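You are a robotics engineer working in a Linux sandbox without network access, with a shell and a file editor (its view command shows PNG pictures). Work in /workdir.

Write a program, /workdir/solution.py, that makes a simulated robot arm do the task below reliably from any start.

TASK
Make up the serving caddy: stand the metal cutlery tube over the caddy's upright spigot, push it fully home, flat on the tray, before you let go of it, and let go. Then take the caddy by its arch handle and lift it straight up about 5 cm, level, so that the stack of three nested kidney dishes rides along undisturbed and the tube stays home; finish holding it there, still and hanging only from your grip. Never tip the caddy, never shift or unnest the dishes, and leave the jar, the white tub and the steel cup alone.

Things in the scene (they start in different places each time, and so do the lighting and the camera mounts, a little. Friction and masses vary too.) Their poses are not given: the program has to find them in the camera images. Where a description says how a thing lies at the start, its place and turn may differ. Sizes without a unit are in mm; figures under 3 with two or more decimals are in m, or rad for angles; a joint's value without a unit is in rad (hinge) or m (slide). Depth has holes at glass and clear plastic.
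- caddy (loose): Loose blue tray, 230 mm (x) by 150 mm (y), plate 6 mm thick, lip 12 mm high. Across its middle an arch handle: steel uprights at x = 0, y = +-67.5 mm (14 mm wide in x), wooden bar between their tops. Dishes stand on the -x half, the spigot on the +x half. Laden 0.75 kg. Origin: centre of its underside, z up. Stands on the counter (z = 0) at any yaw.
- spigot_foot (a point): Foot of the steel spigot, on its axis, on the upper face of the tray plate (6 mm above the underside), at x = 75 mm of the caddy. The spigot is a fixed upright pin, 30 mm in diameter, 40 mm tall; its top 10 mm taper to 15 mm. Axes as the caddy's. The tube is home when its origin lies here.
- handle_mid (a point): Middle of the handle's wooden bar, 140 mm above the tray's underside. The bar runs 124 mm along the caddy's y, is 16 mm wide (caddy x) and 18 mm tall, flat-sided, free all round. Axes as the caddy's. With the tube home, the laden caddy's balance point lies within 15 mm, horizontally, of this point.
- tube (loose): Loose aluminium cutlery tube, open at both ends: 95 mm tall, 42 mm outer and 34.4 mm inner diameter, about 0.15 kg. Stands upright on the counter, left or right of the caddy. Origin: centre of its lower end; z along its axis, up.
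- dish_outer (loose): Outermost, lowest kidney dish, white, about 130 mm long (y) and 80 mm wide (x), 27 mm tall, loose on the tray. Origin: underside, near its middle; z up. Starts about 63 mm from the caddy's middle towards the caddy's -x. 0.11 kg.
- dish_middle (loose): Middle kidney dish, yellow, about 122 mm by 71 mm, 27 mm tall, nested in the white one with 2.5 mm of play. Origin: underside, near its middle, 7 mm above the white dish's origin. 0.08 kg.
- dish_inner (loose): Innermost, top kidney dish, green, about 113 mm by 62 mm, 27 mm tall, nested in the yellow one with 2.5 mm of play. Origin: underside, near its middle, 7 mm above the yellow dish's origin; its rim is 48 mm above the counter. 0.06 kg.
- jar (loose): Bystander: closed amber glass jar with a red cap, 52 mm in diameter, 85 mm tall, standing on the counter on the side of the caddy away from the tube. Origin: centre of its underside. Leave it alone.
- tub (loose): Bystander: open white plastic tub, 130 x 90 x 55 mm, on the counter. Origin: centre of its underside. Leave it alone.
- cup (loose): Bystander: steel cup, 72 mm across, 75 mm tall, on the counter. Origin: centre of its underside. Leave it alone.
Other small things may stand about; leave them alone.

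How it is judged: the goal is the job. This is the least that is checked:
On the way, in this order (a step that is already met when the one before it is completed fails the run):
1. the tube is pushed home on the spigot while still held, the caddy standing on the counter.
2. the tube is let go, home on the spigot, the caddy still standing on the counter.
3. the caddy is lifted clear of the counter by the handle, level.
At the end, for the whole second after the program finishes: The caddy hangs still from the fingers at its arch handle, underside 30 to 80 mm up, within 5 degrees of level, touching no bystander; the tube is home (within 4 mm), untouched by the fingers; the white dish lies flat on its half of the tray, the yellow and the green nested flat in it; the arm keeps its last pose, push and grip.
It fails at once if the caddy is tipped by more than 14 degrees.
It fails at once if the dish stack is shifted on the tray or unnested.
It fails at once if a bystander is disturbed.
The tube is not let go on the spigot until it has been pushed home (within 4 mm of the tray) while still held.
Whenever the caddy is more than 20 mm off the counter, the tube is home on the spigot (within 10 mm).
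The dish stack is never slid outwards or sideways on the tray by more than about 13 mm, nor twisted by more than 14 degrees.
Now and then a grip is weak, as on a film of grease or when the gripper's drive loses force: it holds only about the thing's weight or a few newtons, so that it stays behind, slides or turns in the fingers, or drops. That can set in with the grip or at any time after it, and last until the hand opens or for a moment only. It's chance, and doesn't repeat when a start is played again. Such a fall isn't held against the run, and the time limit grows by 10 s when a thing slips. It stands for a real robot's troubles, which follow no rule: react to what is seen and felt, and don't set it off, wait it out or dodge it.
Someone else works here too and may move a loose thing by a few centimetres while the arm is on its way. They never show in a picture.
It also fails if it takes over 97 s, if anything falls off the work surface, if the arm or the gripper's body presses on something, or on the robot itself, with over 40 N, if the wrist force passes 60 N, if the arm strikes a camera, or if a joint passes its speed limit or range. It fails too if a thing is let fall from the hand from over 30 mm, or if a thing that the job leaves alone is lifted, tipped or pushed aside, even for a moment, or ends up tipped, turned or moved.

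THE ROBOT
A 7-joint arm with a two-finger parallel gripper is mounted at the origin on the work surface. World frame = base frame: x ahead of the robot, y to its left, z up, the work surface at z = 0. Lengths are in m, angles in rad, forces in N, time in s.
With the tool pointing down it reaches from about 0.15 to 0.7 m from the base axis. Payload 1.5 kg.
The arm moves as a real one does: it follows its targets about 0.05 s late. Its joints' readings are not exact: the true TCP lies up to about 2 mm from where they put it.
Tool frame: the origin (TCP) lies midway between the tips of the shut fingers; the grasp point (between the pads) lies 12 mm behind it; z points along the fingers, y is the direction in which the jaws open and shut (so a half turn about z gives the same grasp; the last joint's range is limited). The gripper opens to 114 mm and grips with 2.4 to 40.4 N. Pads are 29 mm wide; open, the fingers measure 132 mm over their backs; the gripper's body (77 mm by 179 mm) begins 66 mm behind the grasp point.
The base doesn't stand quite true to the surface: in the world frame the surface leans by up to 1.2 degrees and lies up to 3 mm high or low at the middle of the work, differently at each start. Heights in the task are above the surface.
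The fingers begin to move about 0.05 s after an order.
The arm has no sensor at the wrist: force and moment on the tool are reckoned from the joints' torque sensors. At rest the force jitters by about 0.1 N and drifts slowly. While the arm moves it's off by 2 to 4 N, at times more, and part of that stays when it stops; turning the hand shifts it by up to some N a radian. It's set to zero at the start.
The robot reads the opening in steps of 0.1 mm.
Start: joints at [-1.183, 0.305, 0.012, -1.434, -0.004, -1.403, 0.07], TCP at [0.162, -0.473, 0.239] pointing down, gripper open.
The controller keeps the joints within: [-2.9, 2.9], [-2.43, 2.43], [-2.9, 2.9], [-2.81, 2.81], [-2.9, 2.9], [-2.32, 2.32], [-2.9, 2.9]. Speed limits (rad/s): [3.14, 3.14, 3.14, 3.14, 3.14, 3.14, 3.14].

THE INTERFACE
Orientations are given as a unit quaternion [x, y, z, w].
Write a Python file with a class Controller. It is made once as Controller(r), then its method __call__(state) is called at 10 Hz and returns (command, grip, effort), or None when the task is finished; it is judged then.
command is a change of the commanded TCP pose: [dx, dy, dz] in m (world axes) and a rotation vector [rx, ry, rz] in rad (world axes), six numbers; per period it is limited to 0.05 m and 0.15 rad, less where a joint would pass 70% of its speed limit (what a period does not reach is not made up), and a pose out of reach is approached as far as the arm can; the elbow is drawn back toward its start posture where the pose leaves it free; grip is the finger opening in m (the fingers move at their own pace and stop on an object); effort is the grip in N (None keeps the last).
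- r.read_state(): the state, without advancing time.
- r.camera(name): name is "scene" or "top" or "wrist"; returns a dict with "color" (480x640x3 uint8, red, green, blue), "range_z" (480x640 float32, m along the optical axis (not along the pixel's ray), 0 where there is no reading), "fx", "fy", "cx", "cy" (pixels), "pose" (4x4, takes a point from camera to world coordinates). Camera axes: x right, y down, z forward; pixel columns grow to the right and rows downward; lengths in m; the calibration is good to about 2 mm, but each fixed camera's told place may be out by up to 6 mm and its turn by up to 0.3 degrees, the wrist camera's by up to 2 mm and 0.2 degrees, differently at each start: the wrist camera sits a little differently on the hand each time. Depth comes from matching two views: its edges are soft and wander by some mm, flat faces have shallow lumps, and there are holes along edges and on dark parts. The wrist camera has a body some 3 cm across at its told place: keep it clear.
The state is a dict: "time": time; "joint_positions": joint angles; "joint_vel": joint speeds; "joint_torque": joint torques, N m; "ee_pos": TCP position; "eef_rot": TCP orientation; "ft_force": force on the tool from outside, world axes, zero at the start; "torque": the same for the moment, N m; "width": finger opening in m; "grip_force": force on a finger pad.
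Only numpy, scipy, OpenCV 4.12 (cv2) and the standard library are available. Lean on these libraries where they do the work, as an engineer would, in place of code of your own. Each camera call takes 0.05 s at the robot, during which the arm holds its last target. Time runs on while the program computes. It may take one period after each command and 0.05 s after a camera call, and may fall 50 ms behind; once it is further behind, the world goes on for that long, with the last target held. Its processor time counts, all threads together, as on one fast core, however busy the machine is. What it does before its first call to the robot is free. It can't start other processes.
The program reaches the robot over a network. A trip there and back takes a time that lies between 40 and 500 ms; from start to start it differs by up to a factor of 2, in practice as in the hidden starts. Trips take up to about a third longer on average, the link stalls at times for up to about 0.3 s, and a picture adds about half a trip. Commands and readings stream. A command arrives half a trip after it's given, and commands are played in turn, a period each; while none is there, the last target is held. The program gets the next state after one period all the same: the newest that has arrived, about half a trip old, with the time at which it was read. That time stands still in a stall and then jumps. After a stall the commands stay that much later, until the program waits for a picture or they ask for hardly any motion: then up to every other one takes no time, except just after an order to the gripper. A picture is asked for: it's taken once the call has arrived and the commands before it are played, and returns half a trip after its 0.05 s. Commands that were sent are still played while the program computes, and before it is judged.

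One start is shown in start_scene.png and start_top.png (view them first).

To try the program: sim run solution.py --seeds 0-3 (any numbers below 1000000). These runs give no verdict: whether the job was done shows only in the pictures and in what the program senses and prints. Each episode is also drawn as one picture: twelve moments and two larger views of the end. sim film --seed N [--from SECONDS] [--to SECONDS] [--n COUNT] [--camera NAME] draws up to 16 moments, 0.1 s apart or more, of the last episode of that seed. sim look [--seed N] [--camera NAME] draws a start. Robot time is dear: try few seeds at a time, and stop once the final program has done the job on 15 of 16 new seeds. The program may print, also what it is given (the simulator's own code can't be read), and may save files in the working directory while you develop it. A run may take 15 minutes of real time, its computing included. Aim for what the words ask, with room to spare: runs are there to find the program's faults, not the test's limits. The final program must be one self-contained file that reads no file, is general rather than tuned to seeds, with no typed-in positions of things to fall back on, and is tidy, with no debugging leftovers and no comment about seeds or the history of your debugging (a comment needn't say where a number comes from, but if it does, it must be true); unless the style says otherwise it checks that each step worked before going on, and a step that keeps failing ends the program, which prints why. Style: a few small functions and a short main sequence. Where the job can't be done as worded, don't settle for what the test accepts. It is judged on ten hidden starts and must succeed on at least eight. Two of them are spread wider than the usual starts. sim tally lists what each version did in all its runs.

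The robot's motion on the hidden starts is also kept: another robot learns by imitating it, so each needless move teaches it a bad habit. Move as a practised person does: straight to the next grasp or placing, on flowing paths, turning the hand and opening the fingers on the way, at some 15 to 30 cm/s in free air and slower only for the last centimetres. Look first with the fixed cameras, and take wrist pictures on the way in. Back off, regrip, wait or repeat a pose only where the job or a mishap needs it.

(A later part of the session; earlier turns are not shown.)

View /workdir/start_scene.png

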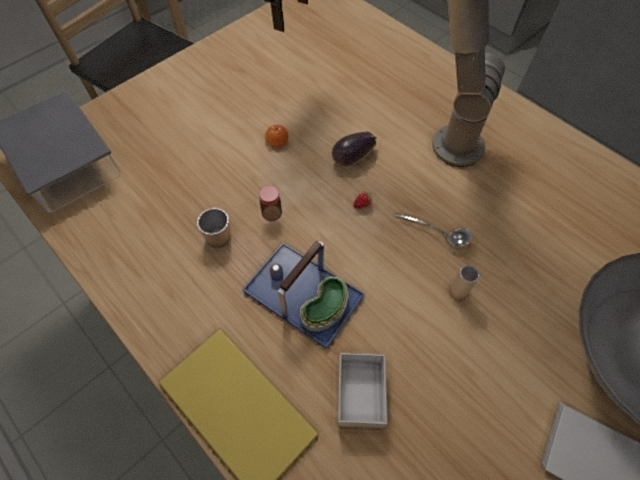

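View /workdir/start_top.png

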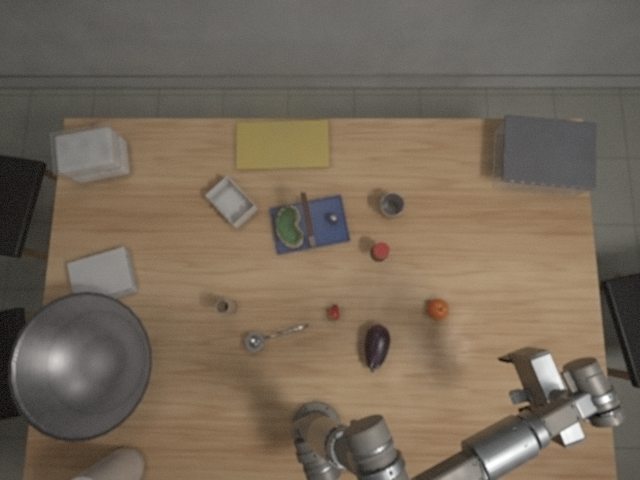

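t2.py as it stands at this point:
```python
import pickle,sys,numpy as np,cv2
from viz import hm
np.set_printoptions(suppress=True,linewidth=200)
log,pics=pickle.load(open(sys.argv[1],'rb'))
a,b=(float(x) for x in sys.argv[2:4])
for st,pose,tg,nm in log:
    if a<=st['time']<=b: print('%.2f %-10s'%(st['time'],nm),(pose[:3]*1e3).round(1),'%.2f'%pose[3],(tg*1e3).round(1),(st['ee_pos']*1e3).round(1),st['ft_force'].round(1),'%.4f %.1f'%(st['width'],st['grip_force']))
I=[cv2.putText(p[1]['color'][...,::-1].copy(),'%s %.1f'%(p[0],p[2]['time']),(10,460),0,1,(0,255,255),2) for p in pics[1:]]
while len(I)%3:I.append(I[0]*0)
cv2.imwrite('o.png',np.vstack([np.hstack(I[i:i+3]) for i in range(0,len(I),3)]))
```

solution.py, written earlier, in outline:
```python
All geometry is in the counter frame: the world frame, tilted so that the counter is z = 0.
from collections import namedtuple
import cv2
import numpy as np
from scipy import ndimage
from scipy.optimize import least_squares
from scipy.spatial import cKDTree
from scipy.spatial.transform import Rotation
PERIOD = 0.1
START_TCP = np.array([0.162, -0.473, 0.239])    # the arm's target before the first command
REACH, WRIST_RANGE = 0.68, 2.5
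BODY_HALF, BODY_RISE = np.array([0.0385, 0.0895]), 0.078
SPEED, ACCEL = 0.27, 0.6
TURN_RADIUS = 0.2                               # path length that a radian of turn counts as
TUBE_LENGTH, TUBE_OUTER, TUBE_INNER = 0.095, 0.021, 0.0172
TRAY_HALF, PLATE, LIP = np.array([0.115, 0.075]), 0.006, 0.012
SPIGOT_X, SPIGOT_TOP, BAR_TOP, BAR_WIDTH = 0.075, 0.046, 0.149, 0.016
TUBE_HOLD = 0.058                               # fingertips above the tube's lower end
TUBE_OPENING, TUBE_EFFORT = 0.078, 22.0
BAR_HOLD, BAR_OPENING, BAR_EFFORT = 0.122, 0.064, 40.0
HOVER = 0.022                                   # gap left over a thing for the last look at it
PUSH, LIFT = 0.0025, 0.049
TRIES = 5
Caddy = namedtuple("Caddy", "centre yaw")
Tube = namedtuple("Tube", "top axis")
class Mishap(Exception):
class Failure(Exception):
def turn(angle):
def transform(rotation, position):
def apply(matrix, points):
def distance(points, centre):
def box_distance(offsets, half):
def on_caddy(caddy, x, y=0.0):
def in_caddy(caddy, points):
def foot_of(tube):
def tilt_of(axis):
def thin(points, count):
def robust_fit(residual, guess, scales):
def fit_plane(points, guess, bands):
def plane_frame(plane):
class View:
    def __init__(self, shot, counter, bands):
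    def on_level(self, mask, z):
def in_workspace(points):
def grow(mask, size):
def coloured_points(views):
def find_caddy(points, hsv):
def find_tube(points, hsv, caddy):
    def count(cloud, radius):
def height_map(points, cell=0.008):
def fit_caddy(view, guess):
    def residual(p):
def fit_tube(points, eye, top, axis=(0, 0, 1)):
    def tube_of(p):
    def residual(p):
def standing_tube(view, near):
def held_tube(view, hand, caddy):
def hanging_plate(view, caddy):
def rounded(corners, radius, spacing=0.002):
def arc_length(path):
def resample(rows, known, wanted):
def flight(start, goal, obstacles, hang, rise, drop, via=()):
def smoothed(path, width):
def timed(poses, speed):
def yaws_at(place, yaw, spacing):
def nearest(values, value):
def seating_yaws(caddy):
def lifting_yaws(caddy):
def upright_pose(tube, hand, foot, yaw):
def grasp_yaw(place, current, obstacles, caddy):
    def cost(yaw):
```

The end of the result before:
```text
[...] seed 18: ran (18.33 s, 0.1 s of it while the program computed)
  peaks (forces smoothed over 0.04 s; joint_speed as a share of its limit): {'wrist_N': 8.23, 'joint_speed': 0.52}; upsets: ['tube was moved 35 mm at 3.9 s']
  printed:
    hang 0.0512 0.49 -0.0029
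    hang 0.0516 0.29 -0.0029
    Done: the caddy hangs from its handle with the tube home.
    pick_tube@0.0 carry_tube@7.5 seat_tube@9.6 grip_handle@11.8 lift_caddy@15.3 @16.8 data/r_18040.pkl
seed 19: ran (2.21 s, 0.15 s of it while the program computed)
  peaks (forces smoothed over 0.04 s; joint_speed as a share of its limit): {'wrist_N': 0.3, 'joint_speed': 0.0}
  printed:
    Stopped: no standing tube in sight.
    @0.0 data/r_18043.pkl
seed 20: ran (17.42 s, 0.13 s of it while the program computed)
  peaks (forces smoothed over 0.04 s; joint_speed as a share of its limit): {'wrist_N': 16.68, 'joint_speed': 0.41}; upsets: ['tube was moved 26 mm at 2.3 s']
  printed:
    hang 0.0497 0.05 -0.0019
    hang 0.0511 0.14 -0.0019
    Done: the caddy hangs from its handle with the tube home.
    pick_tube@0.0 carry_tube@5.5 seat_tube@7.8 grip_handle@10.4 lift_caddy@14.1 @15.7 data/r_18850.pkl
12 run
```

```bash
cd /workdir; python3 t2.py data/r_16067.pkl 6 12.2; cp o.png o15.png; python3 t2.py data/r_18850.pkl 7.5 10.5
cat > t5.py <<'E'
import solution as S, pickle, numpy as np, glob, cv2
rows=[]
for f in ('data/r_16221.pkl','data/r_18043.pkl'):
    log,pics=pickle.load(open(f,'rb'));ims=[]
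    for n,c,_ in pics[1:3]:
        v=S.View(c,np.eye(4),(.015,.007,.004,.004));h=cv2.applyColorMap(np.clip((v.height+.01)/.13*255,0,255).astype('u1'),cv2.COLORMAP_TURBO);h[~v.valid]=0
        rows.append(np.hstack([c['color'][...,::-1],h]))
cv2.imwrite('o.png',np.vstack(rows))
E
python3 t5.py
```

View /workdir/o.png

View /workdir/o15.png

```text
6.06 pick_tube  [406.3 246.4  57.8] -1.94 [406.1 245.5  58.8] [404.6 244.4  57.4] [-0.9  0.   1.7] 0.0518 0.0
6.15 pick_tube  [406.3 246.4  57.8] -1.94 [406.1 245.5  58.8] [404.9 244.9  57.7] [-1.4  0.8  2.2] 0.0415 0.1
6.26 carry_tube [406.3 246.4  60.9] -1.94 [406.1 245.5  61.8] [405.2 245.   57.8] [-0.6  1.   1.2] 0.0409 22.0
6.36 carry_tube [406.3 246.4  69.7] -1.94 [406.1 245.3  70.6] [405.4 245.2  57.8] [0.1 0.3 0. ] 0.0409 22.0
6.46 carry_tube [406.3 246.4  84.4] -1.94 [406.  245.1  85.4] [405.4 245.6  57.9] [-0.3  0.3 -0.3] 0.0409 22.0
6.56 carry_tube [406.3 246.4 105.1] -1.94 [406.  244.8 106. ] [405.1 246.8  59.2] [ 0.9 -0.4 -0.8] 0.0409 22.0
6.66 carry_tube [406.4 246.  128.2] -1.89 [406.  244.1 129.1] [404.8 246.8  65.2] [-0.9  0.1 -1.3] 0.0409 22.0
6.76 carry_tube [407.  242.2 144.5] -1.80 [406.5 240.  145.4] [404.9 245.5  79.1] [ 0.1  0.  -0.9] 0.0409 22.0
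6.86 carry_tube [408.8 230.9 152. ] -1.71 [408.3 228.6 152.7] [404.6 245.1  98.5] [-0.5 -1.5 -0.7] 0.0409 22.0
6.95 carry_tube [411.7 212.4 153.7] -1.59 [411.3 210.1 154.1] [404.8 245.1 119.4] [-0.2 -0.  -0.5] 0.0409 22.0
7.06 carry_tube [414.9 192.8 153.7] -1.46 [414.4 190.5 153.8] [407.  242.7 139.9] [-0.1  0.1  0.6] 0.0409 22.0
7.15 carry_tube [417.9 174.  153.5] -1.34 [417.4 171.7 153.3] [408.6 235.3 149.2] [ 0.8 -0.4 -0. ] 0.0409 22.0
7.26 carry_tube [420.8 155.5 153.2] -1.21 [420.4 153.2 152.8] [411.8 218.8 153.9] [-0.3  0.7 -0.4] 0.0409 22.0
7.36 carry_tube [423.8 137.1 153. ] -1.08 [423.3 134.8 152.3] [416.3 199.2 154.2] [-0.4  0.2  0.5] 0.0409 22.0
7.46 carry_tube [426.8 118.3 152.7] -0.96 [426.3 116.  151.7] [417.7 178.5 153.5] [-1.2 -1.1  0.9] 0.0409 22.0
7.56 carry_tube [429.9  98.6 152.4] -0.84 [429.5  96.3 151.2] [421.4 160.3 153. ] [-1.4  2.3 -0.4] 0.0409 22.0
7.65 carry_tube [433.3  77.3 152.1] -0.72 [432.9  75.  150.6] [424.2 143.4 152.6] [-1.   0.4  0.9] 0.0409 22.0
7.76 carry_tube [437.2  53.1 151.7] -0.60 [436.8  50.8 149.9] [427.5 123.1 152. ] [-1.  -0.  -0.2] 0.0409 22.0
7.86 carry_tube [441.   29.8 151.1] -0.53 [440.5  27.6 148.9] [430.7 103.6 151.4] [-1.3  0.4 -0.7] 0.0409 22.0
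7.96 carry_tube [443.7  12.9 147.6] -0.53 [443.2  10.6 145.2] [434.3  82.7 150.9] [-2.   1.8 -1.4] 0.0409 22.0
8.06 carry_tube [445.    4.6 137.6] -0.53 [444.6   2.6 135. ] [438.3  59.3 150.9] [-0.5  1.   0.8] 0.0409 22.0
8.16 carry_tube [445.3   2.7 129. ] -0.53 [444.9   0.8 126.4] [441.4  35.  149.9] [-0.9  0.8 -0. ] 0.0409 22.0
8.26 carry_tube [445.4   2.3 126. ] -0.53 [445.    0.4 123.4] [443.3  12.9 146.9] [-1.1  1.4  1.5] 0.0409 22.0
8.36 seat_tube  [444.5   2.3 123.2] -0.53 [444.7   0.1 120.5] [447.1  -0.4 140. ] [-1.9 -0.9  1.6] 0.0409 22.0
8.88 seat_tube  [444.1   1.5 117.8] -0.53 [444.3  -0.6 115.1] [445.2   1.5 123.2] [-1.5  0.9  0.8] 0.0409 22.0
8.97 seat_tube  [443.6   0.8 112.4] -0.53 [443.8  -1.2 109.6] [445.1   1.5 123.1] [-1.6  0.8  0.3] 0.0409 22.0
9.07 seat_tube  [443.3   0.2 107. ] -0.53 [443.4  -1.7 104.2] [445.    0.1 120.8] [-1.4  0.9  0.8] 0.0409 22.0
9.18 seat_tube  [443.   -0.2 101.5] -0.53 [443.2  -2.   98.7] [445.4  -1.1 115.8] [-1.   1.4  0.7] 0.0409 22.0
9.28 seat_tube  [442.9  -0.4  96. ] -0.53 [443.   -2.1  93.2] [444.8  -1.4 110.2] [-1.3  0.5  0.1] 0.0409 22.0
9.38 seat_tube  [442.9  -0.5  90.5] -0.53 [443.   -2.1  87.8] [443.9  -1.8 104.6] [-2.7  0.7  0.6] 0.0409 22.0
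9.47 seat_tube  [442.9  -0.5  85.1] -0.53 [443.   -2.   82.3] [443.6  -2.1  99.2] [-1.   0.2 -1. ] 0.0409 22.0
9.57 seat_tube  [442.9  -0.5  79.6] -0.53 [443.   -1.9  76.8] [443.3  -2.2  93.8] [-1.8  0.3 -0.6] 0.0409 22.0
9.68 seat_tube  [442.9  -0.5  74.1] -0.53 [443.   -1.8  71.3] [443.2  -2.4  88.3] [-2.2  0.4 -0.6] 0.0409 22.0
9.78 seat_tube  [442.9  -0.5  68.6] -0.53 [443.   -1.7  65.8] [443.1  -2.3  82.9] [-1.9 -0.1  0.2] 0.0409 22.0
9.88 seat_tube  [442.9  -0.5  63.1] -0.53 [443.   -1.6  60.3] [443.   -2.1  77.4] [-1.5  0.3 -1.2] 0.0409 22.0
9.97 seat_tube  [442.9  -0.5  57.6] -0.53 [442.9  -1.5  54.9] [443.   -1.9  71.9] [-1.7 -0.1  1.2] 0.0409 22.0
10.07 seat_tube  [442.9  -0.5  52.2] -0.53 [442.9  -1.4  49.4] [443.   -1.8  66.4] [-1.   2.2  0.9] 0.0409 22.0
10.18 seat_tube  [442.9  -0.5  49.2] -0.53 [442.9  -1.4  46.4] [442.9  -1.7  60.9] [-1.8  1.5  0.3] 0.0409 22.0
10.28 seat_tube  [442.9  -0.5  46.8] -0.53 [442.9  -1.3  44.3] [443.2  -2.   59.8] [-5.7  1.7 30.2] 0.0409 22.0
10.77 seat_tube  [442.9  -0.5  43.9] -0.53 [442.9  -1.3  41.3] [445.8  -2.8  59.3] [-12.4   2.2  42.5] 0.0409 22.0
10.87 seat_tube  [442.9  -0.5  41. ] -0.53 [442.9  -1.2  38.4] [445.8  -2.8  59.3] [-12.6   2.3  42.5] 0.0409 22.0
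10.97 seat_tube  [442.9  -0.5  38.8] -0.53 [442.9  -1.2  36.2] [447.2  -2.9  58.1] [-11.3   2.2  40.2] 0.0409 22.0
11.07 seat_tube  [442.9  -0.5  38.7] -0.53 [442.9  -1.2  36.2] [448.2  -3.5  55.9] [-11.6   1.3  40.7] 0.0409 22.0
11.47 seat_tube  [442.9  -0.5  38.7] -0.53 [442.9  -1.2  36.2] [450.5  -4.8  50.7] [-9.4  0.4 41.8] 0.0409 22.0
11.58 seat_tube  [442.9  -0.5  38.7] -0.53 [442.9  -1.2  36.2] [450.5  -4.8  50.7] [-9.5  0.4 41.8] 0.0409 22.0
11.68 seat_tube  [442.9  -0.5  38.7] -0.53 [442.9  -1.2  36.2] [445.7  -1.8  38.3] [-1.   7.  -6.2] 0.0455 0.0
11.78 grip_handle [442.9  -0.5  41.7] -0.53 [442.9  -1.2  39.2] [443.7  -1.5  36. ] [-0.5  0.8 -1.4] 0.0559 0.0
11.88 grip_handle [442.9  -0.5  50.3] -0.53 [442.9  -1.4  47.8] [441.2  -0.7  35.3] [-1.9 -0.   2.1] 0.0629 0.0
11.98 grip_handle [442.9  -0.5  64.8] -0.53 [442.9  -1.7  62.3] [442.2  -1.1  35.1] [-1.8 -0.4  1.7] 0.0639 0.0
12.08 grip_handle [442.9  -0.5  84. ] -0.57 [443.   -2.   81.5] [440.9  -1.2  35.3] [-1.7 -0.4 -0.2] 0.0640 0.0
12.18 grip_handle [442.9  -0.5 100.5] -0.69 [443.   -2.3  98. ] [439.2  -1.6  41.8] [-1.1 -1.   2. ] 0.0640 0.0
7.54 carry_tube [507.5  50.7 137.5] -0.91 [506.1  52.  136.1] [502.8 -14.  152.9] [-1.4  0.5 -0.6] 0.0418 22.0
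7.64 carry_tube [507.6  52.5 128.9] -0.91 [506.3  53.7 127.5] [504.5  10.4 152.9] [-1.9  0.3  0.6] 0.0418 22.0
7.74 carry_tube [507.6  52.9 126. ] -0.91 [506.3  54.1 124.6] [503.8  33.1 150.2] [-0.5  0.2 -0.5] 0.0418 22.0
7.84 seat_tube  [506.1  53.4 124.9] -0.91 [505.1  54.8 122.2] [505.7  52.9 144.5] [-1.4  2.3 -0.2] 0.0418 22.0
8.30 seat_tube  [503.7  54.7 120.3] -0.92 [502.7  56.1 117.7] [505.7  50.6 124.5] [-3.   0.8 -1.1] 0.0418 22.0
8.40 seat_tube  [501.9  55.7 115.5] -0.93 [501.   57.  112.8] [507.   51.7 124.4] [-0.5 -0.5 -1.1] 0.0418 22.0
8.50 seat_tube  [501.   56.2 110.3] -0.93 [500.1  57.5 107.6] [507.   52.6 123.5] [ 0.6 -0.7 -0.9] 0.0418 22.0
8.60 seat_tube  [500.5  56.4 105. ] -0.93 [499.7  57.6 102.3] [504.7  56.  119.8] [-1.4  0.2 -1.1] 0.0418 22.0
8.70 seat_tube  [500.5  56.5  99.7] -0.93 [499.7  57.6  97. ] [501.6  58.  114.9] [-1.5  0.8 -0.6] 0.0418 22.0
8.80 seat_tube  [500.5  56.5  94.4] -0.93 [499.7  57.5  91.7] [499.6  59.3 109.8] [-0.7  0.5 -0.8] 0.0418 22.0
8.90 seat_tube  [500.5  56.5  89.1] -0.93 [499.8  57.5  86.4] [499.3  59.1 104.5] [-1.2 -0.1 -0.4] 0.0418 22.0
9.00 seat_tube  [500.5  56.5  83.8] -0.93 [499.8  57.4  81.1] [499.4  58.1  99.2] [-0.2  0.3 -0.4] 0.0418 22.0
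9.10 seat_tube  [500.5  56.5  78.5] -0.93 [499.9  57.3  75.8] [499.5  57.8  93.9] [-0.3  1.2 -0. ] 0.0418 22.0
9.20 seat_tube  [500.5  56.5  73.2] -0.93 [499.9  57.3  70.5] [499.7  57.6  88.7] [-1.5  1.2 -0.3] 0.0418 22.0
9.30 seat_tube  [500.5  56.5  67.9] -0.93 [500.   57.2  65.2] [499.7  57.5  83.4] [-1.1  0.6 -0.7] 0.0418 22.0
9.40 seat_tube  [500.5  56.5  62.6] -0.93 [500.   57.2  59.9] [499.8  57.4  78.1] [0.1 0.  0.8] 0.0418 22.0
9.50 seat_tube  [500.5  56.5  59.8] -0.93 [500.   57.1  57.1] [499.8  57.3  72.8] [-0.9  1.5 -0.3] 0.0418 22.0
9.60 seat_tube  [500.5  56.5  59.2] -0.93 [500.   57.1  57.1] [499.9  57.2  67.5] [-0.7  0.9 -0.9] 0.0418 22.0
10.06 seat_tube  [500.5  56.5  59.2] -0.93 [500.   57.1  57.1] [500.1  57.   60.7] [-5.   0.4 17.7] 0.0418 22.0
10.16 seat_tube  [500.5  56.5  59.2] -0.93 [500.   57.1  57.1] [500.1  57.   60.7] [-5.1  0.6 17.6] 0.0418 22.0
10.26 seat_tube  [500.5  56.5  59.2] -0.93 [500.   57.1  57.1] [501.2  57.5  59. ] [-0.9 -0.2  1.1] 0.0443 0.0
10.36 grip_handle [500.5  56.5  62. ] -0.93 [500.   57.2  59.9] [500.8  57.1  57.3] [-0.7 -0.2  2. ] 0.0541 0.0
10.46 grip_handle [500.5  56.5  70.1] -0.93 [499.9  57.2  68.1] [499.3  56.9  56.5] [-1.5  0.9  0.5] 0.0624 0.0
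```

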